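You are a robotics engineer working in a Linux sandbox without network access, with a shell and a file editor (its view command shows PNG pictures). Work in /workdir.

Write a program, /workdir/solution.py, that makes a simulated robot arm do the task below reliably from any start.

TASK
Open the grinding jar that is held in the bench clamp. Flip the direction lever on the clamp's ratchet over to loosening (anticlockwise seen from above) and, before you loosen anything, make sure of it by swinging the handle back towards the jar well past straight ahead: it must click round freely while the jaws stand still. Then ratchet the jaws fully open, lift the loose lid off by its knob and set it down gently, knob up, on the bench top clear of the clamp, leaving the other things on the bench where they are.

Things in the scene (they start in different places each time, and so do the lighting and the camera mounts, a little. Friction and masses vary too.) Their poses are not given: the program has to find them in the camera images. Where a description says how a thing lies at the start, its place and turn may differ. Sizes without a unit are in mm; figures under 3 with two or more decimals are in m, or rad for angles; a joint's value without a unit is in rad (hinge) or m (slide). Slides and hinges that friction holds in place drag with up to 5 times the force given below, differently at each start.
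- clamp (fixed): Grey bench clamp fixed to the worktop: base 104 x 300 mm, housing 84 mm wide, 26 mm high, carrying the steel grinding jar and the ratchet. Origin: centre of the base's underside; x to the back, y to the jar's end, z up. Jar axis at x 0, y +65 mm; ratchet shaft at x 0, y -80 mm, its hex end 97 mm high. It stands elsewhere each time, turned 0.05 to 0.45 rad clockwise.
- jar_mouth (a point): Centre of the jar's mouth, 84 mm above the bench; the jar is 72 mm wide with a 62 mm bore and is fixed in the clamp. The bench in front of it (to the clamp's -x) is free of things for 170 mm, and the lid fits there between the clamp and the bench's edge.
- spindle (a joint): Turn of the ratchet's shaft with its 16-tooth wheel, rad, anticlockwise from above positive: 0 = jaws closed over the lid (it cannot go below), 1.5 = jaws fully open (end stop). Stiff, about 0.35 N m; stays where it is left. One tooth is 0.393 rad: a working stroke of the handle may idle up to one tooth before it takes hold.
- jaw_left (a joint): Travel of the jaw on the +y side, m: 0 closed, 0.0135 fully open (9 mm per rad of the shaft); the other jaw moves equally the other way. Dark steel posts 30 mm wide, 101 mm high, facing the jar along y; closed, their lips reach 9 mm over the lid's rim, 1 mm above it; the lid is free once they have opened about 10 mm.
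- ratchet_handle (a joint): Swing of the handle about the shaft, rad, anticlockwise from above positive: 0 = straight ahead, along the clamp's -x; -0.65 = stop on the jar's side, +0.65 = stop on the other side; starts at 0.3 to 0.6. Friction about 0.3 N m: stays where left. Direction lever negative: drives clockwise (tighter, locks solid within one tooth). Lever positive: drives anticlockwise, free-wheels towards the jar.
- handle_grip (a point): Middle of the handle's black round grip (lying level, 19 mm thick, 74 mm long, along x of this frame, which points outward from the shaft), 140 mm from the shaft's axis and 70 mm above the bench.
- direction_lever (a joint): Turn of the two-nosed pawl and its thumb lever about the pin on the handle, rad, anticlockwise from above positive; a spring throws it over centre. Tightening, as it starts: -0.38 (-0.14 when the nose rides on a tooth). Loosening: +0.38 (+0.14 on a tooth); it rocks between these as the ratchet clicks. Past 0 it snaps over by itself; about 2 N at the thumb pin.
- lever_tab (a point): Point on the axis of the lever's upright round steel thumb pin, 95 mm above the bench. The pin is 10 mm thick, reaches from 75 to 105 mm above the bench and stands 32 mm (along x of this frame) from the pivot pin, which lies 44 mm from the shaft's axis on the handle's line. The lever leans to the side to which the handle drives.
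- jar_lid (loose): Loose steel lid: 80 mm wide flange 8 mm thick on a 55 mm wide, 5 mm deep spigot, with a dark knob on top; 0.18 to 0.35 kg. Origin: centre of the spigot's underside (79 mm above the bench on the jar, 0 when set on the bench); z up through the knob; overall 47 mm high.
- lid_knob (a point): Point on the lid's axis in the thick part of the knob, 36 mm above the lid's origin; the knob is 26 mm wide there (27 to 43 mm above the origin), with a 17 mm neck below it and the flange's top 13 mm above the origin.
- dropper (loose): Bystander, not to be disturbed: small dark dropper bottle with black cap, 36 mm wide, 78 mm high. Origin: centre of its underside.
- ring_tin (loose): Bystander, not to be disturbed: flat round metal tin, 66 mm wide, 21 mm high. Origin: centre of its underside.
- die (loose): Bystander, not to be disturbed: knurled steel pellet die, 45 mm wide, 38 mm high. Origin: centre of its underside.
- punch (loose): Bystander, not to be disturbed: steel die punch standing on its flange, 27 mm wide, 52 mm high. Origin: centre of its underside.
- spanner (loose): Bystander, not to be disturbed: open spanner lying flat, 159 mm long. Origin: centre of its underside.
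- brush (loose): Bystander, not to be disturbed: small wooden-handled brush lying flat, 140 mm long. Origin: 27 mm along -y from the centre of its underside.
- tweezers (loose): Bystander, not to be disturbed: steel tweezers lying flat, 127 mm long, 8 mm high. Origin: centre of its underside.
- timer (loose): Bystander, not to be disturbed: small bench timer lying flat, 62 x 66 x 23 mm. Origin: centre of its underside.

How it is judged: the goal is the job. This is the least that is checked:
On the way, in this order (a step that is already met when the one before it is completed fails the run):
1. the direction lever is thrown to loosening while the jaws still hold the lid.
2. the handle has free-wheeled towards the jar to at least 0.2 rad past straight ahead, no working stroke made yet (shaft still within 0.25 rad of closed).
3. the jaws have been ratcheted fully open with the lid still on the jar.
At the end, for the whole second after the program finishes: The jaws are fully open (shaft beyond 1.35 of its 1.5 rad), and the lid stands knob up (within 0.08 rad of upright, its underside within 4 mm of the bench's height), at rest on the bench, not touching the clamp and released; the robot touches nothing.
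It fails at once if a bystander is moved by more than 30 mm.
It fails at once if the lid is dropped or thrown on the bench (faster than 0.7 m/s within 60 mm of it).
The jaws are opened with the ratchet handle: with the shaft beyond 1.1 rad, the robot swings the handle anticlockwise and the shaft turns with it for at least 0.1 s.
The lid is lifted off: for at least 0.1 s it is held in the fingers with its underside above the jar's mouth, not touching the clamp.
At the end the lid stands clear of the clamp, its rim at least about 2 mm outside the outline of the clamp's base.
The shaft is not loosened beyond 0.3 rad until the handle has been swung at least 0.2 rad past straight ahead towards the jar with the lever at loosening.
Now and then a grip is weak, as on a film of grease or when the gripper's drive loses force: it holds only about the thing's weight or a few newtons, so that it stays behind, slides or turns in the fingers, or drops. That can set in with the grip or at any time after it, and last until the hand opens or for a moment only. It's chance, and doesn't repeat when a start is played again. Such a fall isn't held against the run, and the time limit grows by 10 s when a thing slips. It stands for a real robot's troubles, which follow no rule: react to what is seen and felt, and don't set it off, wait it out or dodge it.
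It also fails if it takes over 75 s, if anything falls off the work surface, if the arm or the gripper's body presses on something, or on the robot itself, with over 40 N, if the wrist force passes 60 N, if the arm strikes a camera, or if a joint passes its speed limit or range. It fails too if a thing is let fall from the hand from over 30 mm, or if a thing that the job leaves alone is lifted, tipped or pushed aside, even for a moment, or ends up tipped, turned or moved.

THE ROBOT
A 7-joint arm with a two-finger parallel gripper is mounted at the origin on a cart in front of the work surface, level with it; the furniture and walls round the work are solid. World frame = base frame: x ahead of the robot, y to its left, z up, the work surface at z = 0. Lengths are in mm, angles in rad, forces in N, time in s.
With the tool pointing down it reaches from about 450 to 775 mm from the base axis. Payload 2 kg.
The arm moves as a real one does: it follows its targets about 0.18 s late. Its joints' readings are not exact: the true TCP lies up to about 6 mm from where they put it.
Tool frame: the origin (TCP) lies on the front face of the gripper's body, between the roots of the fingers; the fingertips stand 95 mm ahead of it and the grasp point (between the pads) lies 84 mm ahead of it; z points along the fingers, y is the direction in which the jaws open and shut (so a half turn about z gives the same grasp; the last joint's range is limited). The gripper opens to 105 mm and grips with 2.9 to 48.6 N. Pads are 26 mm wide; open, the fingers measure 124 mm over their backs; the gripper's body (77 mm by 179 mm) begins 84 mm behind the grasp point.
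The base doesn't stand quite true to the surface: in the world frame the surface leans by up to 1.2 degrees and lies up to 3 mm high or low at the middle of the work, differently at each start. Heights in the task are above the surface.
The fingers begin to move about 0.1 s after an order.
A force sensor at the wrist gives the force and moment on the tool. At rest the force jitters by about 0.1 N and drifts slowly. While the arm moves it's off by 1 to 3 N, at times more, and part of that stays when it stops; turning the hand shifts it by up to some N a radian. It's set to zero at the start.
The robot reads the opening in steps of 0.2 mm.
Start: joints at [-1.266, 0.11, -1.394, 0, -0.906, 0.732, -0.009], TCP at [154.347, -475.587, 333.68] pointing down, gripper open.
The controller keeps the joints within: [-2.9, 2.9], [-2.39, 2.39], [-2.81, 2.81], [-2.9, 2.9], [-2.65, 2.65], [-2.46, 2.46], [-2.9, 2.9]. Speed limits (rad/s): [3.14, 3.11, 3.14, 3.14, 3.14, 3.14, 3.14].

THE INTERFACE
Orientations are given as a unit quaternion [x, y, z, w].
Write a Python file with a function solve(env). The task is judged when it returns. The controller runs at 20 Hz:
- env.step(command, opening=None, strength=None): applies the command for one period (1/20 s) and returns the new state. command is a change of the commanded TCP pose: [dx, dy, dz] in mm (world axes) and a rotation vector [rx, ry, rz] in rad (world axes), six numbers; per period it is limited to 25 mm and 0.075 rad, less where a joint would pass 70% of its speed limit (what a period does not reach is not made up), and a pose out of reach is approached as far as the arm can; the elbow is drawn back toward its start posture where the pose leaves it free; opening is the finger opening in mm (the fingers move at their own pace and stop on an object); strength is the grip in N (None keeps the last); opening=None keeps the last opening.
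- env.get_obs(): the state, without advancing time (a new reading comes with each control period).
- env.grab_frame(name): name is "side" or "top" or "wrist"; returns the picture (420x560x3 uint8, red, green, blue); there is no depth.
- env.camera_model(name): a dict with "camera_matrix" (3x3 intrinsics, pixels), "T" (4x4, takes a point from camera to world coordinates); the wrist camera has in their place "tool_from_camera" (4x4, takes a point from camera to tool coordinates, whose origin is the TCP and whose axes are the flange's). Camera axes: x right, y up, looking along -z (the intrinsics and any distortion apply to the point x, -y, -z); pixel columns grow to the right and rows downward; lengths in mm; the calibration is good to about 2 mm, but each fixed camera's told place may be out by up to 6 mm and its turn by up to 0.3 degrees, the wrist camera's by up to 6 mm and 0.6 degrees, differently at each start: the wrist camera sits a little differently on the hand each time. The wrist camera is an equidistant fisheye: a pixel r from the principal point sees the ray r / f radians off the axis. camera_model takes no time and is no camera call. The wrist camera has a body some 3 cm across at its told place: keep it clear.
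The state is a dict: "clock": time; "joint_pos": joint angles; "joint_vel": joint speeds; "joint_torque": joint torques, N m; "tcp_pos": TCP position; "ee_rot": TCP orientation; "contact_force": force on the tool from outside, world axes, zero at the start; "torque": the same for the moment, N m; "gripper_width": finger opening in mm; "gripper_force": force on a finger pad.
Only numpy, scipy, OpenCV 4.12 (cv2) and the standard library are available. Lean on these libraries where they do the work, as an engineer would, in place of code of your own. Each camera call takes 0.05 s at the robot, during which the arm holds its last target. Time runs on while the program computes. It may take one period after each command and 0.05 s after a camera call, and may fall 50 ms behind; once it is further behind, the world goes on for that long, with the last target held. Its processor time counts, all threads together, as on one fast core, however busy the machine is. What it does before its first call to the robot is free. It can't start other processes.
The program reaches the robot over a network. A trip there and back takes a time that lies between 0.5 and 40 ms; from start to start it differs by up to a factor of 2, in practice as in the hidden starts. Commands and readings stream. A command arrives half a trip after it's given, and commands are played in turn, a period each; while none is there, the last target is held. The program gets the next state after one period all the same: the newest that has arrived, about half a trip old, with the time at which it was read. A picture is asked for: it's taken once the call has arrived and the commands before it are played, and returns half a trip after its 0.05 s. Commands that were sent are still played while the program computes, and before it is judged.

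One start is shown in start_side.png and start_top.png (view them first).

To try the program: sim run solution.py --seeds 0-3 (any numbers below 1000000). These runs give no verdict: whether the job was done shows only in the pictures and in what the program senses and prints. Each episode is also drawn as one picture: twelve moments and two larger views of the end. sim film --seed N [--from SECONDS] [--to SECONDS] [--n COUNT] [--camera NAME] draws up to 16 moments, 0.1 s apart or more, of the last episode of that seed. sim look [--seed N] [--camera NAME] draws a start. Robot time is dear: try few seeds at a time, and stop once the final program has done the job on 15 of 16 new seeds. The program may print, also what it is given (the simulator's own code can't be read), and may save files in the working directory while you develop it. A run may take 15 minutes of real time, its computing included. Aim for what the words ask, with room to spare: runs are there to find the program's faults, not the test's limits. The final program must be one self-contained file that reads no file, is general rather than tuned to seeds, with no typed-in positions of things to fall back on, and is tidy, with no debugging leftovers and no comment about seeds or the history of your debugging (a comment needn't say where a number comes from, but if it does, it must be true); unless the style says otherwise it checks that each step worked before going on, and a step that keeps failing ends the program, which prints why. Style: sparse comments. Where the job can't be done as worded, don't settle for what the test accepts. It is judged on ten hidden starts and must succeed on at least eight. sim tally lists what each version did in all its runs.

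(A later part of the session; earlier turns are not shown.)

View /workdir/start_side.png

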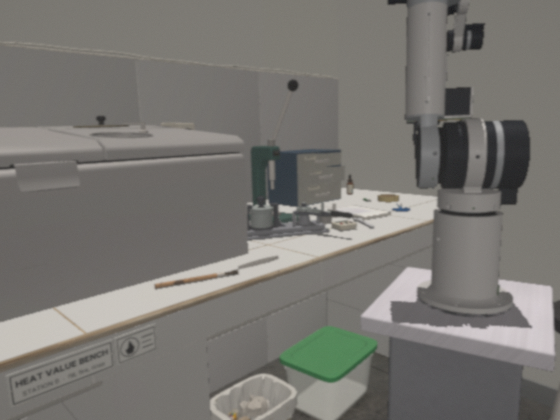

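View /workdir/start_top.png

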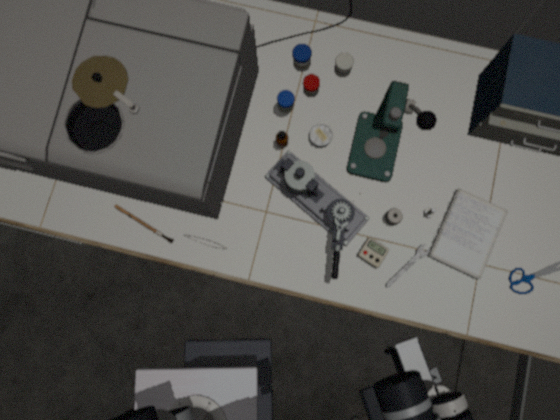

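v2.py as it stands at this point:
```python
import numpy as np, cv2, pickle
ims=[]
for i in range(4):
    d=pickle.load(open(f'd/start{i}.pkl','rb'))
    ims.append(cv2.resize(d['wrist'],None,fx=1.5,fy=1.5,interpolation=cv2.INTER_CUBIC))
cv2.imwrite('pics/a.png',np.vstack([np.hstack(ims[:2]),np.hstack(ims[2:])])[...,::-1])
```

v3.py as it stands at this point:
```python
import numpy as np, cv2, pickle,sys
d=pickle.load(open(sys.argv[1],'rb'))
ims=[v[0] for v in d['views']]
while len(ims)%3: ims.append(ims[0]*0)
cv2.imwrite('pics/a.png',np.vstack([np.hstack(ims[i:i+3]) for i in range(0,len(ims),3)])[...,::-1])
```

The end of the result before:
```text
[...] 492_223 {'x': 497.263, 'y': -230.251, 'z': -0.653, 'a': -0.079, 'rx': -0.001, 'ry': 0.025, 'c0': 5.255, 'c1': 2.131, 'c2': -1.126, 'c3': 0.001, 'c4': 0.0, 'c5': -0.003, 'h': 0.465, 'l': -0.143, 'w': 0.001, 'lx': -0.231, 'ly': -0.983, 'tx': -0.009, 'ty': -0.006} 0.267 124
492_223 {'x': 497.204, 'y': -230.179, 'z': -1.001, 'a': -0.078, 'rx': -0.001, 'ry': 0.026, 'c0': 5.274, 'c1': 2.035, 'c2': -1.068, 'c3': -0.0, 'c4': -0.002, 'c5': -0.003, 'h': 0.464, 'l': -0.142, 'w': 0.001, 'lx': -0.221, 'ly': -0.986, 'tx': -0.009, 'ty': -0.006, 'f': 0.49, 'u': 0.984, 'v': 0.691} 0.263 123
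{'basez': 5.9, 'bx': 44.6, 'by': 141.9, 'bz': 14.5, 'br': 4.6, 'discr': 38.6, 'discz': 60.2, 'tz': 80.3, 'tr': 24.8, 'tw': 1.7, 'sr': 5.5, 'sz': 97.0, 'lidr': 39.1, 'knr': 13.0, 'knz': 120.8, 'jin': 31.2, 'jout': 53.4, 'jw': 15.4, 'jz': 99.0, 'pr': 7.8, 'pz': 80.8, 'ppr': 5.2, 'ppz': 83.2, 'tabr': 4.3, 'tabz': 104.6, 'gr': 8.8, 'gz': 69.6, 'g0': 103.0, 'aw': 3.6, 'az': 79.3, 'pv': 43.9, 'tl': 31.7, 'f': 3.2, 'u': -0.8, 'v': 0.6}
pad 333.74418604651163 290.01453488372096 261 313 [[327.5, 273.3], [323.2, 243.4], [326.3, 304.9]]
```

```bash
cd /workdir; cat > solution.py <<'E'
"""Open the grinding jar: throw the lever, try the free-wheel, ratchet the jaws open, set the lid down."""
import cv2
import numpy as np
from scipy.ndimage import map_coordinates, maximum_filter
from scipy.optimize import least_squares
from scipy.spatial.transform import Rotation

DT = 0.05
UP = np.array([0., 0., 1.])
GRASP_DEPTH = 84.
SHAFT = np.array([0., -80., 0.])
LID_ON_JAR = np.array([0., 65., 79.])
BASE_HALF_WIDTH, BASE_HALF_LENGTH = 52., 150.
LID_RADIUS, KNOB_HEIGHT, KNOB_WIDTH = 40., 35., 26.
PIVOT_RADIUS, LEVER_LENGTH, PIN_RADIUS = 44., 32., 5.
GRIP_RADIUS, GRIP_HEIGHT, GRIP_WIDTH = 140., 70., 19.
TOOTH, SHAFT_OPEN, JAW_PER_RAD = np.pi / 8, 1.5, 9.
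SWING = 0.56
HOVER = 150.


class Failure(Exception):
    pass


def rz(angle):
    c, s = np.cos(angle), np.sin(angle)
    return np.array([[c, -s, 0], [s, c, 0], [0, 0, 1.]])


def rotation(vector):
    return Rotation.from_rotvec(vector).as_matrix()


def pose(turn, shift):
    matrix = np.eye(4)
    matrix[:3, :3], matrix[:3, 3] = turn, shift
    return matrix


def grid(*axes):
    return np.stack(np.meshgrid(*axes, indexing="ij"), -1).astype(float)


def project(points, intrinsics, camera, fisheye):
    p = (points - camera[:3, 3]) @ camera[:3, :3] * [1, -1, -1]
    r = np.hypot(p[..., 0], p[..., 1]) + 1e-9
    scale = np.arctan2(r, p[..., 2]) / r if fisheye else 1 / p[..., 2]
    return p[..., :2] * scale[..., None] * intrinsics[0, 0] + intrinsics[:2, 2]


def sample(image, pixels):
    return cv2.remap(image, pixels.astype(np.float32), None, cv2.INTER_LINEAR)


# Edge models, in the clamp's frame: each row is a point and its dark-to-bright direction.

def circle(centre, radius, sign, count, start=0., end=2 * np.pi):
    a = start + (np.arange(count) + .5) / count * (end - start)
    out = np.c_[np.cos(a), np.sin(a), 0 * a]
    return np.c_[centre + radius * out, sign * out]


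def line(a, b, normal, count):
    return np.c_[np.linspace(a, b, count), np.tile(normal, (count, 1))]


def placed(edges, turn, shift):
    return np.hstack([edges[:, :3] @ turn.T + shift, edges[:, 3:] @ turn.T])


BODY = np.vstack(
    [line([k * 52, -135, 4], [k * 52, 135, 4], [k, 0, 0], 20) for k in (1, -1)]
    + [line([-38, k * 150, 6], [38, k * 150, 6], [0, k, 0], 7) for k in (1, -1)]
    + [circle([i * 44.7, j * 142.2, 14], 4.6, -1, 8) for i in (1, -1) for j in (1, -1)]
    + [circle(SHAFT + 60.5 * UP, 38.6, 1, 20, -1.9, 1.9), circle(SHAFT + 97 * UP, 5.6, -1, 16)])
ONE_TOOTH = np.array([[22.5, 1.8, 80.5, 0, -1, 0], [22.5, -1.8, 80.5, 0, 1, 0], [24.9, 0, 80.5, -1, 0, 0]])
WHEEL = np.vstack([placed(ONE_TOOTH, rz(k * TOOTH), 0) for k in range(16)])
JAW = np.vstack(
    [line([-11, 31.2, 99], [11, 31.2, 99], [0, -1, 0], 12), line([-11, 53.3, 99], [11, 53.3, 99], [0, 1, 0], 8)]
    + [line([k * 15.3, 35, 99], [k * 15.3, 50, 99], [k, 0, 0], 5) for k in (1, -1)])
PIVOT = np.vstack([circle([PIVOT_RADIUS, 0, 83.3], 5.1, 1, 12), circle([PIVOT_RADIUS, 0, 81], 7.8, -1, 12)])
LEVER = np.vstack([circle([LEVER_LENGTH, 0, 104.6], 4.3, -1, 14)]
                  + [line([11, k * 3.6, 79.5], [23, k * 3.6, 79.5], [0, -k, 0], 6) for k in (1, -1)])
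KNOB = circle(41.5 * UP, 13, 1, 20)
FLANGE = circle(13 * UP, 39.1, -1, 32)
LID = np.vstack([KNOB, FLANGE])


def on_handle(handle, point):
    return SHAFT + rz(np.pi + handle) @ point


def shaft_edges(shaft):
    jaw = placed(JAW, np.eye(3), [0, JAW_PER_RAD * shaft, 0])
    return np.vstack([placed(WHEEL, rz(shaft), SHAFT)]
                     + [placed(jaw, rz(a), LID_ON_JAR * [1, 1, 0]) for a in (0, np.pi)])


def handle_edges(handle, eye):
    turn = rz(np.pi + handle)
    _, y, z = (eye - SHAFT - GRIP_HEIGHT * UP) @ turn
    across = np.array([0, z, -y]) / np.hypot(y, z)
    sides = [line([110, 0, GRIP_HEIGHT] + 8.8 * n, [165, 0, GRIP_HEIGHT] + 8.8 * n, n, 10) for n in (across, -across)]
    return placed(np.vstack([PIVOT] + sides), turn, SHAFT)


def lever_edges(handle, lever):
    return placed(LEVER, rz(np.pi + handle + lever), on_handle(handle, [PIVOT_RADIUS, 0, 0]))


def lid_edges(lid):
    return placed(LID, rotation([lid[3], lid[4], 0]), lid[:3])


class View:
    """A picture's gradients; `state` is the arm's state for a wrist picture."""

    def __init__(self, image, model, state=None):
        self.image, self.model, self.on_wrist = image, model, state is not None
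        grey = cv2.GaussianBlur(np.sqrt(image.mean(2, dtype=np.float32)), (0, 0), .7)
        self.gradient = np.dstack([cv2.Sobel(grey, -1, 1, 0), cv2.Sobel(grey, -1, 0, 1)]) / 8
        if self.on_wrist:
            self.tcp, self.turn = state["tcp_pos"], Rotation.from_quat(state["ee_rot"]).as_matrix()
            for row, column in ((205, 245), (228, 410), (300, None)):  # hidden by the hand
                self.gradient[row:, :column] = 0
        self.soft_gradient = 2 * cv2.GaussianBlur(self.gradient, (0, 0), 1.5)

    def pixels(self, points, camera):
        return project(points, self.model["camera_matrix"], camera, self.on_wrist)

    def outline(self, edges, camera):
        pixels = self.pixels(edges[..., :3], camera)
        normals = self.pixels(edges[..., :3] + .5 * edges[..., 3:], camera) - pixels
        return pixels, normals / np.linalg.norm(normals, axis=-1, keepdims=True)

    def support(self, pixels, normals, soft=False):
        """How well the picture bears out each of a stack of outlines, up to 1."""
        slope = (sample(self.soft_gradient if soft else self.gradient, pixels) * normals).sum(-1)
        return np.clip(slope / .3, -.5, 1).mean(-1)

    def snap(self, pixels, normals, reach):
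        """The strongest edge along each normal; the normal is zeroed where there is none."""
        steps = np.arange(-reach, reach + .01, .25)
        along = (pixels[:, None] + steps[:, None] * normals[:, None]).astype(np.float32)
        slope = (cv2.remap(self.gradient, along, None, cv2.INTER_CUBIC) * normals[:, None]).sum(-1)
        best = slope.argmax(1)
        found = (slope.max(1) > .12) & (best > 0) & (best < len(steps) - 1)
        return pixels + steps[best, None] * normals, normals * found[:, None]


def robust_fit(residuals, start, prior, spread, scale):
    """Least squares with Cauchy weights on the residuals and none on the prior."""
    x = start
    for _ in range(2):
        weights = 1 / np.hypot(1, residuals(x) / scale)
        x = least_squares(lambda p: np.r_[residuals(p) * weights, (p - prior) / spread],
                          x, x_scale=spread, max_nfev=5).x
    return x


class Clamp:
    """The clamp's pose and joints, estimated together with the wrist camera's errors."""

    # Clamp x, y, z, yaw and lean; tool lean; camera shift and turn.
    SPREAD = np.array([30, 30, 4, .2, .015, .015, .01, .01, 3, 3, 3, .006, .006, .006])

    def __init__(self, x, y, yaw):
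        self.prior = np.r_[x, y, 0, yaw, np.zeros(10)]
        self.params = self.prior.copy()
        self.handle, self.lever, self.shaft = None, None, 0.

    @property
    def yaw(self):
        return self.params[3]

    def frame(self, params=None):
        p = self.params if params is None else params
        return pose(rotation([p[4], p[5], 0]) @ rz(p[3]), p[:3])

    def camera(self, view, params=None):
        p = self.params if params is None else params
        if view.on_wrist:
            tool = pose(rotation([p[6], p[7], 0]) @ view.turn, view.tcp)
            camera = tool @ view.model["tool_from_camera"] @ pose(rotation(p[11:]), p[8:11])
        else:
            camera = view.model["T"]
        return np.linalg.inv(self.frame(p)) @ camera

    def tool_pose(self, point, heading):
        """TCP pose square to the bench, with the grasp point at `point` and the camera towards `heading`."""
        frame = self.frame()
        turn = frame[:3, :3] @ rz(heading) @ np.diag([-1., 1, -1])
        return (frame[:3, :3] @ (point + GRASP_DEPTH * UP) + frame[:3, 3],
                Rotation.from_matrix(rotation([*-self.params[6:8], 0]) @ turn))

    def edges(self, view):
        parts = [BODY, shaft_edges(self.shaft), placed(LID, np.eye(3), LID_ON_JAR)]
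        if self.handle is not None:
            parts[2:] = handle_edges(self.handle, self.camera(view)[:3, 3]), lever_edges(self.handle, self.lever)
        return np.vstack(parts)

    def support(self, view, stack, soft=False):
        return view.support(*view.outline(np.asarray(stack), self.camera(view)), soft)

    def search(self, view, reach, stride):
        """The best (score, pixels, normals) of the whole outline over small turns and image shifts."""
        shifts = grid(*[np.arange(-reach, reach + .1, stride)] * 2).reshape(-1, 1, 2)
        edges, camera, found = self.edges(view), self.camera(view), []
        for turn in np.linspace(-.06, .06, 7):
            pixels, normals = view.outline(placed(edges, rz(turn), 0), camera)
            scores = view.support(pixels + shifts, normals, soft=stride > 1)
            found.append((scores.max(), pixels + shifts[scores.argmax()], normals))
        return max(found, key=lambda f: f[0])

    def adjust(self, views, matches, scale):
        points = [self.edges(view)[:, :3] for view in views]

        def residuals(params):
            return np.concatenate([((view.pixels(p, self.camera(view, params)) - pixels) * normals).sum(1)
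                                   for view, p, (pixels, normals) in zip(views, points, matches)])
        self.params = robust_fit(residuals, self.params, self.prior, self.SPREAD, scale)

    def refine(self, views, reach):
        matches = [view.snap(*view.outline(self.edges(view), self.camera(view)), reach) for view in views]
        self.adjust(views, matches, reach / 3)

    def calibrate(self, views):
        self.handle = None
        self.adjust(views, [self.search(view, 28, 2)[1:] for view in views], 50)
        self.refine(views, 3)
        self.read_handle(views)
        self.refine(views, 2.5)
        self.refine(views, 1.5)
        return min(self.support(view, [self.edges(view)])[0] for view in views)

    def scan(self, views, values, edges_of, name):
        scores = 0
        for view in views:
            eye = self.camera(view)[:3, 3]
            scores = scores + self.support(view, [edges_of(value, eye) for value in values]) / len(views)
        if scores.max() < .15:
            raise Failure(f"cannot make out the {name}")
        return values[scores.argmax()]

    def read_handle(self, views):
        self.handle = self.scan(views, np.arange(-.7, .7, .007), handle_edges, "handle")
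        self.lever = self.scan(views, np.arange(-.46, .47, .02), lambda a, _: lever_edges(self.handle, a), "lever")

    def read_shaft(self, views):
        self.shaft = self.scan(views, np.arange(0, 1.53, .015), lambda a, _: shaft_edges(a), "wheel and jaws")

    def find_lid(self, views, centre, reach):
        """The lid's (x, y, z, lean x, lean y) within `reach` of `centre`, or None."""
        def support(edges, spots):
            stack = edges + np.pad(spots.reshape(-1, 1, 3), ((0, 0), (0, 0), (0, 3)))
            chunks = np.array_split(stack, len(stack) // 4000 + 1)
            return np.concatenate([sum(self.support(view, c, True) for view in views) for c in chunks])

        spots = centre + grid(*[np.arange(-r, r + .1, s) for r, s in zip(reach, (3, 3, 8))])
        scores = support(KNOB[::2], spots).reshape(spots.shape[:3])
        peaks = scores == maximum_filter(scores, 3)
        nudges = grid([-1.5, 0, 1.5], [-1.5, 0, 1.5], [-4, 0, 4]).reshape(-1, 3)
        leans = grid(*[np.linspace(-.6, .6, 13)] * 2, [0]).reshape(-1, 3)
        turns = rotation(leans)
        origins = KNOB[0, 2] * (UP - turns[:, :, 2])
        shapes = np.array([placed(LID, turn, origin) for turn, origin in zip(turns, origins)])
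        guesses = []
        for spot in spots[peaks][np.argsort(-scores[peaks])[:12]]:
            i = sum(self.support(view, shapes + np.r_[spot, 0, 0, 0], True) for view in views).argmax()
            nearby = support(shapes[i], spot + nudges)
            guesses.append((nearby.max(), np.r_[spot + origins[i] + nudges[nearby.argmax()], leans[i, :2]]))
        lid = max(guesses, key=lambda g: g[0])[1]
        cameras = [self.camera(view) for view in views]
        for window in (3, 2, 1.5):
            matches = [v.snap(*v.outline(lid_edges(lid), c), window) for v, c in zip(views, cameras)]

            def residuals(x):
                points = lid_edges(x)[:, :3]
                return np.concatenate([((v.pixels(points, c) - p) * n).sum(1)
                                       for v, c, (p, n) in zip(views, cameras, matches)])
            lid = robust_fit(residuals, lid, lid, np.array([10, 10, 10, .2, .2]), window / 3)
        score = np.mean([self.support(view, [lid_edges(lid)]) for view in views])
        return lid if score > .45 else None


def find_clamp(top):
    """Match the clamp's pattern of dark parts in the top picture, then let its edges choose among the matches."""
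    cell, half = 3., 60
    plane = grid(np.arange(150, 950, cell), np.arange(-850, 850, cell), [95])[:, :, 0]
    pixels = top.pixels(plane, top.model["T"]).astype(np.float32)
    grey = top.image.mean(2, dtype=np.float32)

    def detail(image):
        return cv2.GaussianBlur(image, (0, 0), 1) - cv2.GaussianBlur(image, (0, 0), 7)

    scene = detail(np.log(cv2.remap(grey, pixels, None, cv2.INTER_LINEAR, borderMode=cv2.BORDER_REPLICATE) + 20))
    x, y = np.mgrid[-half:half + 1, -half:half + 1] * cell
    from_jar, from_shaft = np.hypot(x, y - LID_ON_JAR[1]), np.hypot(x, y - SHAFT[1])
    jaws = (abs(x) < 15) & (abs(abs(y - LID_ON_JAR[1]) - 46) < 15)
    base = (abs(x) < BASE_HALF_WIDTH) & (abs(y) < BASE_HALF_LENGTH)
    pattern = np.select([from_shaft < 23, (from_shaft < 38) | jaws | (from_jar < 14), from_jar < 40, base],
                        [-.2, -.8, -.1, -.35]).astype(np.float32)
    yaws = np.arange(-1.4, .5, .05)
    scores = np.array([cv2.matchTemplate(scene, detail(cv2.warpAffine(
        pattern, cv2.getRotationMatrix2D((half, half), np.degrees(yaw), 1), pattern.shape)), cv2.TM_CCOEFF_NORMED)
        for yaw in yaws])
    best = scores.max(0)
    peaks = best == maximum_filter(best, 21)
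    found = []
    for i, j in np.argwhere(peaks)[np.argsort(-best[peaks])[:4]]:
        clamp = Clamp(*plane[i + half, j + half, :2], yaws[scores[:, i, j].argmax()])
        found.append((*clamp.search(top, 4, 1), clamp))
    score, pixels, normals, clamp = max(found, key=lambda f: f[0])
    if score < .2:
        raise Failure("cannot find the clamp in the top picture")
    clamp.adjust([top], [top.snap(pixels, normals, 1.5)], 3)
    return clamp


def survey_bench(top, clamp):
    """A free spot for the lid, and the heading along the bench's edge, both in the clamp's frame."""
    camera = clamp.camera(top)
    colour = np.log(top.image.astype(np.float32) + 10)
    depths = np.arange(-400., -110)
    strip = grid(depths, np.arange(-300, 300, 6), [0])[:, :, 0]
    turns = np.arange(-1.2, 1.2, .015)
    rises = np.array([np.gradient(np.median(sample(colour[..., 0], top.pixels(strip @ rz(t).T, camera)), 1))
                      for t in turns])
    i, j = np.unravel_index(rises.argmax(), rises.shape)

    cell = 2.
    area = grid(np.arange(-190, -62, cell), np.arange(-60, 120, cell), [0])[:, :, 0]
    patch = cv2.GaussianBlur(sample(colour, top.pixels(area, camera)), (0, 0), .7)
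    on_bench = area @ rz(turns[i])[:, 0] - depths[j]
    dark = cv2.morphologyEx(patch, cv2.MORPH_BLACKHAT, np.ones((11, 11)))
    things = (dark[..., 0] > .07) & (dark[..., 2] < 1.4 * dark[..., 0]) & (on_bench > 15)  # not the orange joints
    to_things = cell * cv2.distanceTransform((~things).astype(np.uint8), cv2.DIST_L2, 5)
    spots = grid(np.arange(-116, -99), np.arange(10, 46), [0]).reshape(-1, 3)
    index = ((spots - area[0, 0])[:, :2] / cell).T
    room = np.min([map_coordinates(np.minimum(to_things, on_bench + 8), index, order=1),
                   -spots[:, 0] - BASE_HALF_WIDTH], 0) - LID_RADIUS
    merit = np.minimum(room, 16) - .05 * np.linalg.norm(spots - spots.mean(0), axis=1)
    return spots[merit.argmax()], turns[i] - np.pi / 2


class Arm:
    def __init__(self, env):
        self.env, self.state = env, env.get_obs()
        self.position, self.turn = np.array(self.state["tcp_pos"]), Rotation.from_quat(self.state["ee_rot"])

    @property
    def force(self):
        return np.array(self.state["contact_force"])

    @property
    def width(self):
        return self.state["gripper_width"]

    def step(self, position, turn, opening=None, strength=None):
        command = np.r_[position - self.position, (turn * self.turn.inv()).as_rotvec()]
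        self.state = self.env.step(command, opening, strength)
        self.position, self.turn = position, turn

    def wait(self, seconds):
        for _ in range(round(seconds / DT)):
            self.step(self.position, self.turn)

    def fingers(self, opening, strength=None):
        widths = []
        while len(widths) < 7 or (np.ptp(widths[-3:]) > .3 and len(widths) < 40):
            self.step(self.position, self.turn, opening, strength)
            widths.append(self.width)

    def move(self, position, turn, speed=200., opening=None, until=None):
        """Move smoothly at a mean `speed`; returns True if `until` cut the move short."""
        start, start_turn, start_force = self.position, self.turn, self.force
        twist = (turn * start_turn.inv()).as_rotvec()
        distance = np.linalg.norm(position - start)
        count = int(max(distance / speed, np.sqrt(distance / 250), np.linalg.norm(twist) / .85) / DT) + 1
        for share in (1 - np.cos(np.pi * np.arange(1, count + 1) / count)) / 2:
            self.step(start + share * (position - start), Rotation.from_rotvec(share * twist) * start_turn, opening)
            if until and until():
                return True
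            if np.linalg.norm(self.force) > np.linalg.norm(start_force) + 25:
                raise Failure("the hand ran into something")
        return False

    def look(self):
        self.wait(.4)
        image = self.env.grab_frame("wrist")
        self.state = self.env.get_obs()
        return View(image, self.env.camera_model("wrist"), self.state)


class Job:
    def __init__(self, env):
        self.arm = Arm(env)
        top = View(env.grab_frame("top"), env.camera_model("top"))
        rough = find_clamp(top)
        # Heading along the bench keeps the gripper's long body away from whatever stands beside the jar.
        self.spot, self.lid_heading = survey_bench(top, rough)
        self.clamp = Clamp(*rough.params[:2], rough.yaw)

    def go(self, point, heading, **options):
        return self.arm.move(*self.clamp.tool_pose(np.asarray(point, float), heading), **options)

    def look_from(self, point, heading, opening=None):
        self.go(point, heading, opening=opening)
        return self.arm.look()

    def grasp_point(self):
        frame = self.clamp.frame()
        return (self.arm.state["tcp_pos"] - frame[:3, 3]) @ frame[:3, :3] - GRASP_DEPTH * UP

    def rise(self, height):
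        self.arm.move(self.arm.position + max(height - self.grasp_point()[2], 0) * UP, self.arm.turn)

    def measure_clamp(self):
        stations = [([-50, 0, 195], -1.2), ([-115, -50, 190], -.2), ([-105, -125, 175], .6)]
        for _ in range(2):
            if self.clamp.calibrate([self.look_from(*station, opening=44) for station in stations]) > .25:
                return
            self.clamp.params = self.clamp.prior.copy()
            stations = [(point + 20 * UP, heading) for point, heading in reversed(stations)]
        raise Failure("the wrist pictures do not match the clamp")

    def look_at_handle(self):
        handle = self.clamp.handle
        self.rise(HOVER - 20)
        self.clamp.read_handle([self.look_from(on_handle(handle, [GRIP_RADIUS, 0, HOVER]), handle)])

    def throw_lever(self):
        """Straddle the thumb pin and push it over centre with the inside of one finger."""
        arm, clamp, opening = self.arm, self.clamp, 44
        for beyond_centre in (5, 7, 9):
            handle = clamp.handle

            def beside_pin(side, height):
                return on_handle(handle, [PIVOT_RADIUS + LEVER_LENGTH - 1, side, height])
            self.go(beside_pin(0, 135), handle, opening=opening)
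            rest = arm.force
            if not self.go(beside_pin(0, 103), handle, speed=45, until=lambda: arm.force[2] - rest[2] > 6):
                rest = arm.force
                self.go(beside_pin(beyond_centre + opening / 2 - PIN_RADIUS, 103), handle, speed=18,
                        until=lambda: np.linalg.norm(arm.force - rest) > 12)
                arm.wait(.3)
                self.go(beside_pin(8, 103), handle)
            self.look_at_handle()
            if clamp.lever > .06:
                return
        raise Failure("the direction lever will not go over to loosening")

    def grip_handle(self):
        arm = self.arm
        for _ in range(3):
            handle, rest = self.clamp.handle, arm.force
            blocked = self.go(on_handle(handle, [GRIP_RADIUS, 0, GRIP_HEIGHT - 2]), handle, speed=90, opening=50,
                              until=lambda: arm.force[2] - rest[2] > 8)
            if not blocked:
                arm.wait(.2)
                self.rest_force = arm.force
                arm.fingers(0, 40)
                if abs(arm.width - GRIP_WIDTH) < 3:
                    return
            arm.fingers(50)
            self.look_at_handle()
        raise Failure("cannot get hold of the handle")

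    def swing(self, goal, creep_from=np.inf):
        """Swing the held handle, yielding along it and upwards. Returns "arrived", "stopped" or "slipped"."""
        arm, clamp = self.arm, self.clamp
        frame = clamp.frame()
        x, y, z = (arm.position - frame[:3, 3]) @ frame[:3, :3] - GRASP_DEPTH * UP - SHAFT
        angle, hold = np.arctan2(-y, -x), np.array([np.hypot(x, y), 0, z])
        sign, speed, loads, outcome = np.sign(goal - angle), 0., [], "arrived"
        while (left := sign * (goal - angle)) > 1e-4:
            speed = min(speed + 1.2 * DT, .5, np.sqrt(2 * left), .08 + 3 * max(creep_from - angle, 0))
            angle += sign * min(speed * DT, left)
            force = (arm.force - self.rest_force) @ rz(clamp.yaw + np.pi + angle)
            hold += np.clip(.02 * (force - np.clip(force, -3, 3)), -.3, .3) * [1, 0, 1]
            arm.step(*clamp.tool_pose(on_handle(angle, hold), angle))
            loads.append(-sign * force[1])
            if abs(arm.width - GRIP_WIDTH) > 5:
                outcome = "slipped"
            elif loads[-1] > 38 or (angle > creep_from and len(loads) > 25 and loads[-1] > np.median(loads[-25:]) + 9):
                outcome = "stopped"
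            if outcome != "arrived":
                break
        if outcome == "arrived":
            arm.wait(.25)
        x, y, _ = self.grasp_point() - SHAFT
        clamp.handle = np.arctan2(-y, -x)
        relaxed = clamp.handle - sign * .01
        arm.step(*clamp.tool_pose(on_handle(relaxed, hold), relaxed))
        return outcome

    def regrip_handle(self):
        self.arm.fingers(max(50, self.arm.width + 20), 40)
        self.look_at_handle()
        if self.clamp.lever < 0:
            self.throw_lever()
        self.grip_handle()

    def free_wheel(self):
        """Swing back towards the jar and see that the jaws have stood still."""
        for _ in range(3):
            if self.swing(-SWING) == "arrived":
                self.clamp.read_shaft([self.arm.look()])
                return
            self.regrip_handle()
        raise Failure("the handle does not free-wheel towards the jar")

    def look_at_jar(self):
        return [self.look_from([-130, y, 200], 0, opening=50) for y in (-105, -30)]

    def open_jaws(self):
        arm, clamp = self.arm, self.clamp
        self.grip_handle()
        self.free_wheel()
        if clamp.shaft > .2:
            raise Failure("the jaws moved while the free-wheel was being tried")
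        for _ in range(6):
            earliest_stop = clamp.handle + SHAFT_OPEN - clamp.shaft
            outcome = self.swing(min(SWING, earliest_stop + TOOTH + .15), earliest_stop)
            if outcome == "stopped":
                arm.fingers(50)
                self.rise(HOVER - 20)
                views = self.look_at_jar()
                clamp.read_shaft(views)
                if clamp.shaft > SHAFT_OPEN - .06:
                    return views
            if outcome != "arrived":
                self.regrip_handle()
            self.free_wheel()
        raise Failure("the jaws will not open fully")

    def locate_lid(self, views, expected):
        lid = self.clamp.find_lid(views, expected, (12, 12, 8))
        if lid is None:
            lid = self.clamp.find_lid(views, (LID_ON_JAR + self.spot) / 2 + 10 * UP, (120, 90, 56))
        if lid is None:
            raise Failure("cannot see the lid with its knob up")
        return lid

    def carry_lid(self, lid):
        """One try at taking the lid to its spot; ends with the hand open and raised."""
        arm, heading = self.arm, self.lid_heading
        knob = lid[:3] + KNOB_HEIGHT * rotation([lid[3], lid[4], 0])[:, 2]

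        def lost():
            return abs(arm.width - KNOB_WIDTH) > 4

        def pressing():
            return arm.force[2] - rest[2] > 5

        self.go([*knob[:2], HOVER + 15], heading, opening=50)
        arm.wait(.1)
        rest = arm.force
        if not self.go(knob, heading, speed=70, until=pressing):
            arm.wait(.2)
            arm.fingers(0, 40)
            lifted = knob + 36 * UP
            route = [(lifted, 50), ([*self.spot[:2], lifted[2]], 110), (self.spot + (KNOB_HEIGHT + 22) * UP, 110)]
            if not lost() and not any(self.go(p, heading, speed=speed, until=lost) for p, speed in route):
                for height in np.arange(22, -9, -.6):
                    arm.step(*self.clamp.tool_pose(self.spot + (KNOB_HEIGHT + height) * UP, heading))
                    if arm.force[2] - rest[2] > 2:
                        break
                arm.step(arm.position + (arm.state["tcp_pos"][2] - arm.position[2]) * UP, arm.turn)
                arm.wait(.2)
            arm.fingers(50)
        self.rise(HOVER + 15)

    def remove_lid(self, views):
        lid = self.locate_lid(views, LID_ON_JAR)
        for _ in range(4):
            self.carry_lid(lid)
            lid = self.locate_lid(self.look_at_jar(), self.spot)
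            clear = -lid[0] - LID_RADIUS - BASE_HALF_WIDTH > 4
            if clear and abs(lid[2]) < 6 and np.hypot(*lid[3:]) < .1 and np.linalg.norm(lid[:2] - self.spot[:2]) < 15:
                return
        raise Failure("the lid keeps slipping or will not stand on the bench")


def solve(env):
    cv2.setNumThreads(1)
    try:
        job = Job(env)
        job.measure_clamp()
        job.throw_lever()
        job.remove_lid(job.open_jaws())
        print("Done: the jaws are open and the lid stands on the bench.")
    except Failure as failure:
        print(f"Stopped: {failure}.")
E
cat > hook.py <<'E'

import pickle as _pk, time as _tm, traceback as _tb
_solve=solve
class _Env:
    def __init__(s,e): s.e=e; s.log=[]; s.fr=[]; s.ev=[]; s.cmd=[]; s.t=0
    def step(s,c,o=None,st=None):
        r=s.e.step(c,o,st); s.log.append(r); s.cmd.append(c); s.t=r['clock']; return r
    def get_obs(s):
        o=s.e.get_obs()
        if s.fr and s.fr[-1][2] is None: s.fr[-1][2]=o
        return o
    def camera_model(s,n): return s.e.camera_model(n)
    def grab_frame(s,n):
        im=s.e.grab_frame(n); s.fr.append([n,im,None]); return im
_E=[None]
def _wrap(cls,name,fmt):
    f=getattr(cls,name)
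    def g(self,*a,**k):
        e=_E[0]; i=len(e.log); r=f(self,*a,**k)
        e.ev.append((name,i,len(e.log)))
        if cls is Job: e.job=self
        F=max([np.linalg.norm(o['contact_force']) for o in e.log[i:]] or [0])
        print('%5.1f %s F%.0f %s'%(e.t,name,F,fmt(self,a,r))); return r
    setattr(cls,name,g)
_r=lambda x,n=2: None if x is None else np.round(x,n).tolist()
_wrap(Clamp,'calibrate',lambda s,a,r:(_r(r),_r(s.params,3),_r([s.handle,s.lever])))
_wrap(Clamp,'read_shaft',lambda s,a,r:(_r(s.shaft),[_r(s.support(v,[shaft_edges(s.shaft)])[0]) for v in a[0]]))
_wrap(Clamp,'find_lid',lambda s,a,r:(_r(r),r is not None and [_r(s.support(v,[lid_edges(r)])[0]) for v in a[0]]))
_wrap(Job,'look_at_handle',lambda s,a,r:_r([s.clamp.handle,s.clamp.lever]))
_wrap(Job,'throw_lever',lambda s,a,r:'')
_wrap(Job,'grip_handle',lambda s,a,r:(s.arm.width,_r((s.arm.force-s.rest_force)@rz(s.clamp.yaw+np.pi+s.clamp.handle),1)))
_wrap(Job,'swing',lambda s,a,r:(_r(a),r,_r(s.clamp.handle,3),s.arm.width))
_wrap(Job,'carry_lid',lambda s,a,r:(r,_r(s.spot),_r(s.lid_heading+s.clamp.yaw)))
def solve(env):
    e=_E[0]=_Env(env); e.job=None
    try: _solve(e)
    finally:
        m={n:env.camera_model(n) for n in('top','wrist')}; k=int(m['top']['T'][0][3]*1000); print('id',k)
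        _pk.dump(dict(log=e.log,fr=e.fr,ev=e.ev,cmd=e.cmd,m=m,p=e.job and e.job.clamp.params),open('d/r%d.pkl'%k,'wb'))
E
cat > t1.py <<'E'
from solution import *
import pickle,time
cv2.setNumThreads(1)
ims=[]
for i in range(28):
    d=pickle.load(open(f'd/start{i}.pkl','rb'));t=time.process_time()
    top=View(d['top'],d['top_m']);c=find_clamp(top);t1=time.process_time();s,h=survey_bench(top,c)
    print(i,c.params[:6].round(2),c.support(top,[c.edges(top)]).round(2),s,round(h+c.yaw,2),round(t1-t,2),round(time.process_time()-t1,2))
    im=sample(d['top'],top.pixels(grid(np.arange(80,-220,-1.25),np.arange(220,-120,-1.25),[0])[:,:,0],c.camera(top)))
    cv2.circle(im,(int((220-s[1])/1.25),int((80-s[0])/1.25)),32,(255,0,0));cv2.rectangle(im,(56,22),(296,106),(0,255,0));ims.append(im)
cv2.imwrite('pics/a.png',np.vstack([np.hstack(ims[i:i+7]) for i in range(0,28,7)])[...,::-1])
E
OMP_NUM_THREADS=1 python3 -c "import numpy as np;np.set_printoptions(suppress=True);exec(open('t1.py').read())"
```

View /workdir/pics/a.png

```text
0 [ 496.16 -327.7     1.07   -0.56    0.01   -0.01] [0.66] [-108.   27.    0.] -3.3 0.25 0.26
1 [ 497.09 -224.5    -1.93   -0.08   -0.      0.01] [0.65] [-108.   27.    0.] -2.13 0.22 0.29
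2 [ 513.12 -342.96   -0.52   -0.86    0.01   -0.01] [0.62] [-108.   27.    0.] -3.42 0.2 0.27
3 [ 521.28 -350.11   -3.54   -0.78   -0.     -0.01] [0.67] [-108.   27.    0.] -3.35 0.22 0.26
4 [ 556.18 -261.79   -2.6    -0.97   -0.      0.  ] [0.7] [-108.   27.    0.] -3.42 0.2 0.28
5 [ 615.08 -307.18   -3.91   -0.37    0.01   -0.01] [0.68] [-108.   27.    0.] -1.86 0.21 0.29
6 [ 551.12 -295.83    3.02   -0.25   -0.      0.  ] [0.69] [-108.   27.    0.] -1.55 0.21 0.26
7 [ 535.95 -360.39   -0.8    -0.51    0.01   -0.02] [0.65] [-108.   27.    0.] -3.1 0.21 0.31
8 [ 548.97 -278.31   -0.76   -0.69    0.      0.  ] [0.72] [-108.   27.    0.] -3.27 0.22 0.26
9 [ 553.04 -351.79    0.18   -0.54   -0.01   -0.  ] [0.7] [-108.   27.    0.] -3.27 0.2 0.26
10 [ 539.   -332.15    0.37   -0.56    0.01    0.01] [0.64] [-108.   27.    0.] -3.24 0.2 0.27
11 [ 591.32 -296.09    1.89   -0.39   -0.     -0.01] [0.53] [-116.   45.    0.] -1.52 0.2 0.25
12 [ 559.28 -252.58   -0.4    -0.37   -0.01   -0.01] [0.71] [-108.   27.    0.] -3.15 0.19 0.25
13 [ 536.82 -272.99    0.38   -0.51    0.     -0.  ] [0.68] [-108.   27.    0.] -2.14 0.21 0.26
14 [ 498.58 -224.11   -1.25   -0.52   -0.01   -0.01] [0.66] [-108.   27.    0.] -3.29 0.2 0.25
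15 [ 507.62 -314.32   -2.2    -0.96    0.01   -0.01] [0.71] [-108.   27.    0.] -3.33 0.2 0.25
16 [ 528.91 -308.03    3.51   -0.28   -0.01   -0.01] [0.7] [-108.   27.    0.] -1.52 0.18 0.25
17 [ 608.41 -304.57   -3.02   -0.34    0.01   -0.01] [0.65] [-108.   27.    0.] -1.81 0.2 0.27
18 [ 528.55 -337.86   -5.33   -0.96    0.     -0.02] [0.68] [-108.   27.    0.] -3.25 0.2 0.27
19 [ 622.86 -285.77   -3.53   -0.65    0.01   -0.01] [0.67] [-108.   27.    0.] -3.41 0.21 0.28
20 [ 518.53 -257.58   -1.21   -0.14   -0.02   -0.01] [0.65] [-108.   27.    0.] -1.75 0.2 0.27
21 [ 610.21 -330.71    3.84   -0.37   -0.01    0.  ] [0.63] [-108.   27.    0.] -1.55 0.2 0.28
22 [ 583.76 -334.38    0.49   -0.45   -0.      0.  ] [0.69] [-108.   27.    0.] -2.1 0.2 0.26
23 [ 486.37 -323.76   -0.52   -0.9    -0.01   -0.01] [0.66] [-108.   27.    0.] -3.53 0.2 0.27
24 [ 540.52 -337.02   -0.62   -0.47    0.01   -0.02] [0.71] [-108.   27.    0.] -3.22 0.21 0.27
25 [ 490.15 -288.63   -1.87   -0.75   -0.01    0.  ] [0.66] [-116.   38.    0.] -3.44 0.21 0.31
26 [ 523.24 -293.52   -2.97   -0.53    0.      0.  ] [0.66] [-108.   27.    0.] -3.24 0.22 0.31
27 [ 483.86 -296.95    0.67   -0.25    0.     -0.02] [0.67] [-107.   18.    0.] -2.09 0.22 0.3
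/workdir/solution.py:338: RuntimeWarning: overflow encountered in multiply
  to_things = cell * cv2.distanceTransform((~things).astype(np.uint8), cv2.DIST_L2, 5)
```

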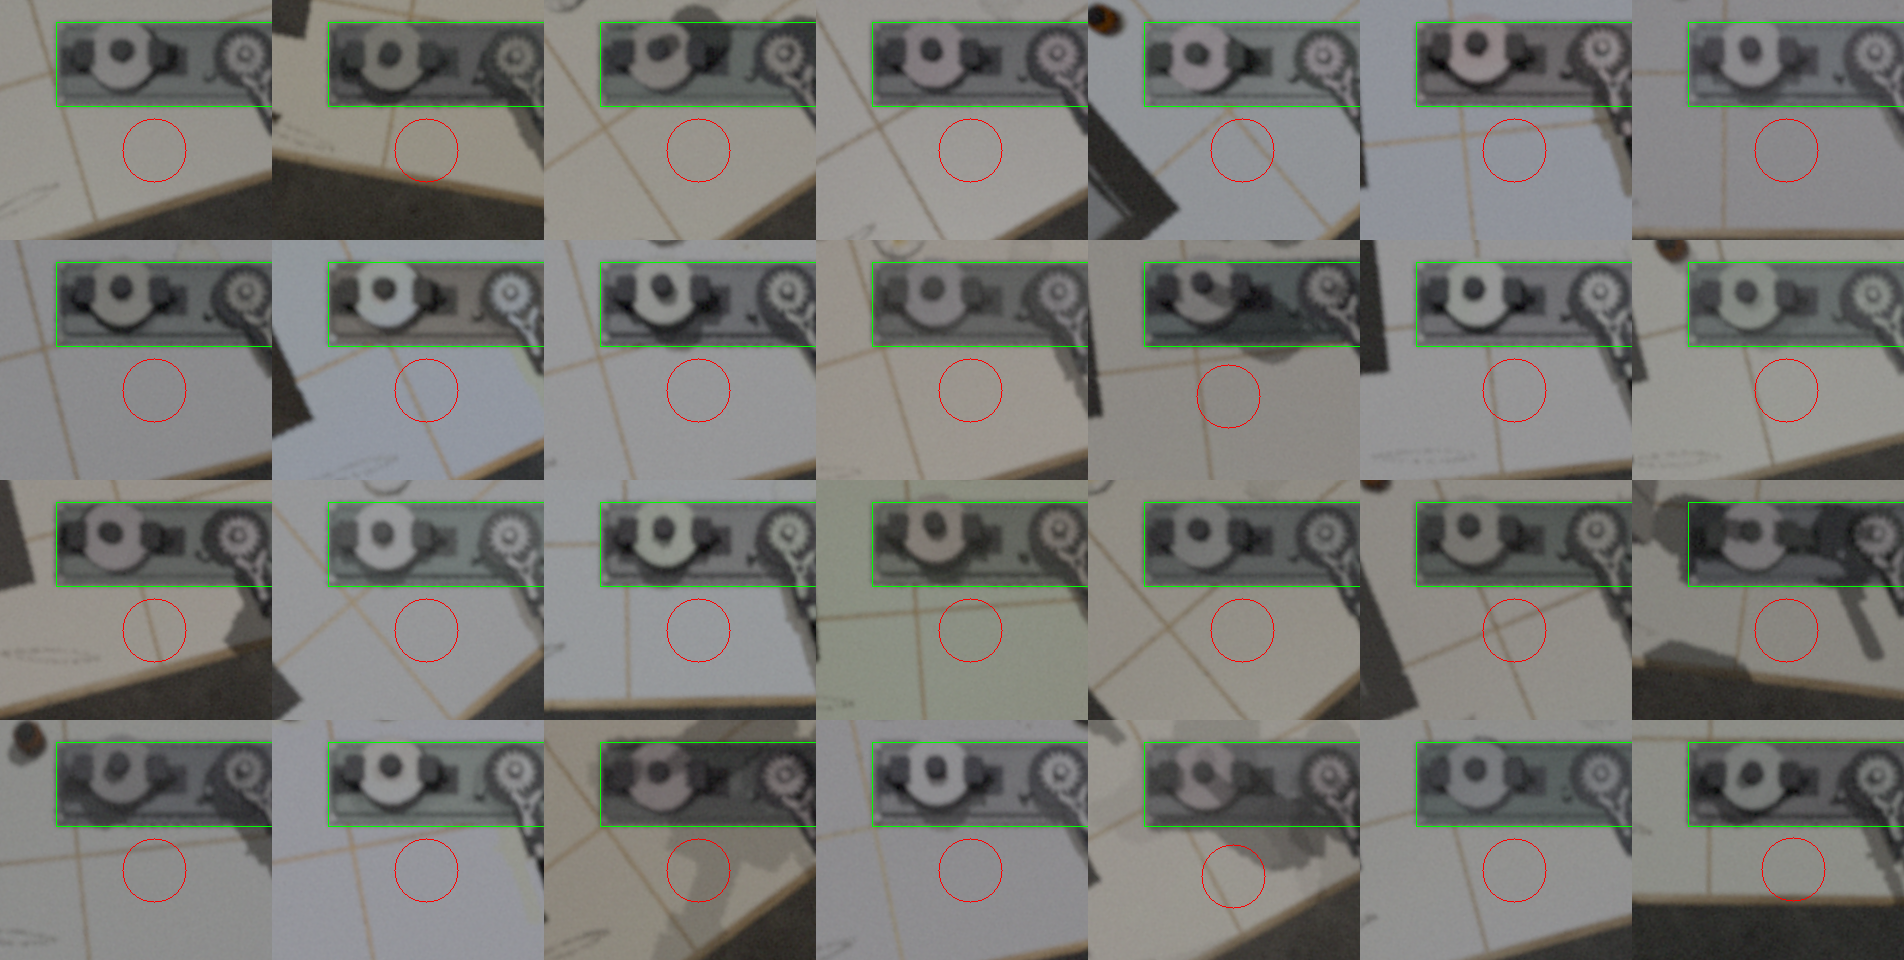

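```bash
cd /workdir; python3 - <<'E'
s=open('solution.py').read()
s=s.replace('''    turns = np.arange(-1.2, 1.2, .015)
    rises = np.array([np.gradient(np.median(sample(colour[..., 0], top.pixels(strip @ rz(t).T, camera)), 1))
                      for t in turns])
''','''    turns = np.arange(-.8, .8, .012) - clamp.yaw
    strips = np.array([sample(colour, top.pixels(strip @ rz(t).T, camera))[..., 0] for t in turns])
    rises = np.median(np.gradient(strips, axis=1), 2)
''').replace("np.arange(-300, 300, 6)","np.arange(-300, 300, 12)").replace("np.arange(10, 46)","np.arange(12, 39)")
s=s.replace("cv2.DIST_L2, 5)","cv2.DIST_L2, 5).astype(float)")
open('solution.py','w').write(s)
E
OMP_NUM_THREADS=1 python3 -c "import numpy as np;np.set_printoptions(suppress=True);exec(open('t1.py').read())" | cut -c1-3,52-
cat solution.py hook.py > dev.py; sim run dev.py --seeds 0
```

```text
0 [ [0.66] [-108.   25.    0.] -1.83 0.24 0.14
1 [ [0.65] [-107.   15.    0.] -1.83 0.2 0.13
2 [ [0.62] [-108.   25.    0.] -1.83 0.2 0.13
3 [ [0.67] [-108.   25.    0.] -1.83 0.21 0.13
4 [ [0.7] [-108.   25.    0.] -1.84 0.21 0.13
5 [ [0.68] [-108.   25.    0.] -1.83 0.21 0.13
6 [ [0.69] [-108.   25.    0.] -1.83 0.23 0.14
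7 [ [0.65] [-108.   25.    0.] -1.83 0.23 0.13
8 [ [0.72] [-108.   25.    0.] -1.83 0.21 0.12
9 [ [0.7] [-108.   25.    0.] -1.83 0.21 0.13
10 ] [0.64] [-108.   25.    0.] -1.83 0.22 0.14
11 ] [0.53] [-116.   38.    0.] -1.83 0.21 0.13
12 ] [0.71] [-108.   25.    0.] -1.83 0.21 0.13
13 ] [0.68] [-108.   25.    0.] -1.83 0.22 0.14
14 ] [0.66] [-108.   25.    0.] -1.83 0.22 0.14
15 ] [0.71] [-108.   25.    0.] -1.83 0.21 0.14
16 ] [0.7] [-108.   25.    0.] -1.83 0.21 0.13
17 ] [0.65] [-108.   25.    0.] -1.83 0.22 0.13
18 ] [0.68] [-108.   25.    0.] -1.83 0.21 0.13
19 ] [0.67] [-108.   25.    0.] -1.83 0.21 0.13
20 ] [0.65] [-108.   25.    0.] -1.83 0.22 0.13
21 ] [0.63] [-108.   25.    0.] -1.83 0.21 0.13
22 ] [0.69] [-108.   25.    0.] -1.83 0.22 0.14
23 ] [0.66] [-108.   25.    0.] -1.83 0.23 0.14
24 ] [0.71] [-108.   25.    0.] -1.83 0.22 0.13
25 ] [0.66] [-116.   38.    0.] -1.83 0.21 0.12
26 ] [0.66] [-108.   25.    0.] -1.84 0.22 0.13
27 ] [0.67] [-106.   25.    0.] -1.83 0.22 0.13
seed 0: ran (68.91 s, 0.77 s of it while the program computed)
  peaks (forces smoothed over 0.04 s; joint_speed as a share of its limit): {'wrist_N': 22.65, 'joint_speed': 0.47}
  printed:
      5.7 calibrate F0 (0.61, [490.823, -324.602, 1.986, -0.541, 0.011, -0.005, -0.008, -0.012, -2.529, 1.288, -0.963, 0.005, -0.011, 0.003], [0.47, -0.14])
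     10.5 look_at_handle F7 [0.46, 0.3]
     10.5 throw_lever F7 
     12.2 grip_handle F8 (16.999, [1.4, -2.0, 4.2])
     14.8 swing F24 ([-0.56], 'arrived', -0.538, 16.999)
     15.2 read_shaft F0 (0.02, [0.28])
     18.2 swing F17 ([0.56, 0.95], 'arrived', 0.541, 16.999)
     21.0 swing F12 ([-0.56], 'arrived', -0.541, 16.999)
     21.4 read_shaft F0 (0.7, [0.3])
     27.7 swing F13 ([0.56, 0.25], 'arrived', 0.551, 16.999)
     30.5 swing F10 ([-0.56], 'arrived', -0.539, 16.999)
     30.9 read_shaft F0 (1.5, [0.28])
     38.0 swing F17 ([0.0, -0.54], 'arrived', -0.024, 17.19)
     39.7 swing F19 ([-0.56], 'arrived', -0.524, 17.19)
     40.1 read_shaft F0 (1.5, [0.27])
     47.2 swing F19 ([0.02, -0.52], 'arrived', -0.015, 17.19)
     48.9 swing F22 ([-0.56], 'arrived', -0.546, 16.999)
     49.3 read_shaft F0 (1.52, [0.28])
     56.2 swing F17 ([-0.02, -0.56], 'arrived', -0.043, 17.19)
     57.9 swing F19 ([-0.56], 'arrived', -0.531, 16.999)
     58.3 read_shaft F0 (1.5, [0.28])
     65.4 swing F18 ([0.01, -0.53], 'arrived', -0.022, 17.19)
     67.1 swing F23 ([-0.56], 'arrived', -0.548, 16.999)
     67.5 read_shaft F0 (1.52, [0.27])
    Stopped: the jaws will not open fully.
    id 335992
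seed 0 drawn, picture: /workdir/pics/film_32_0.png
1 run
```

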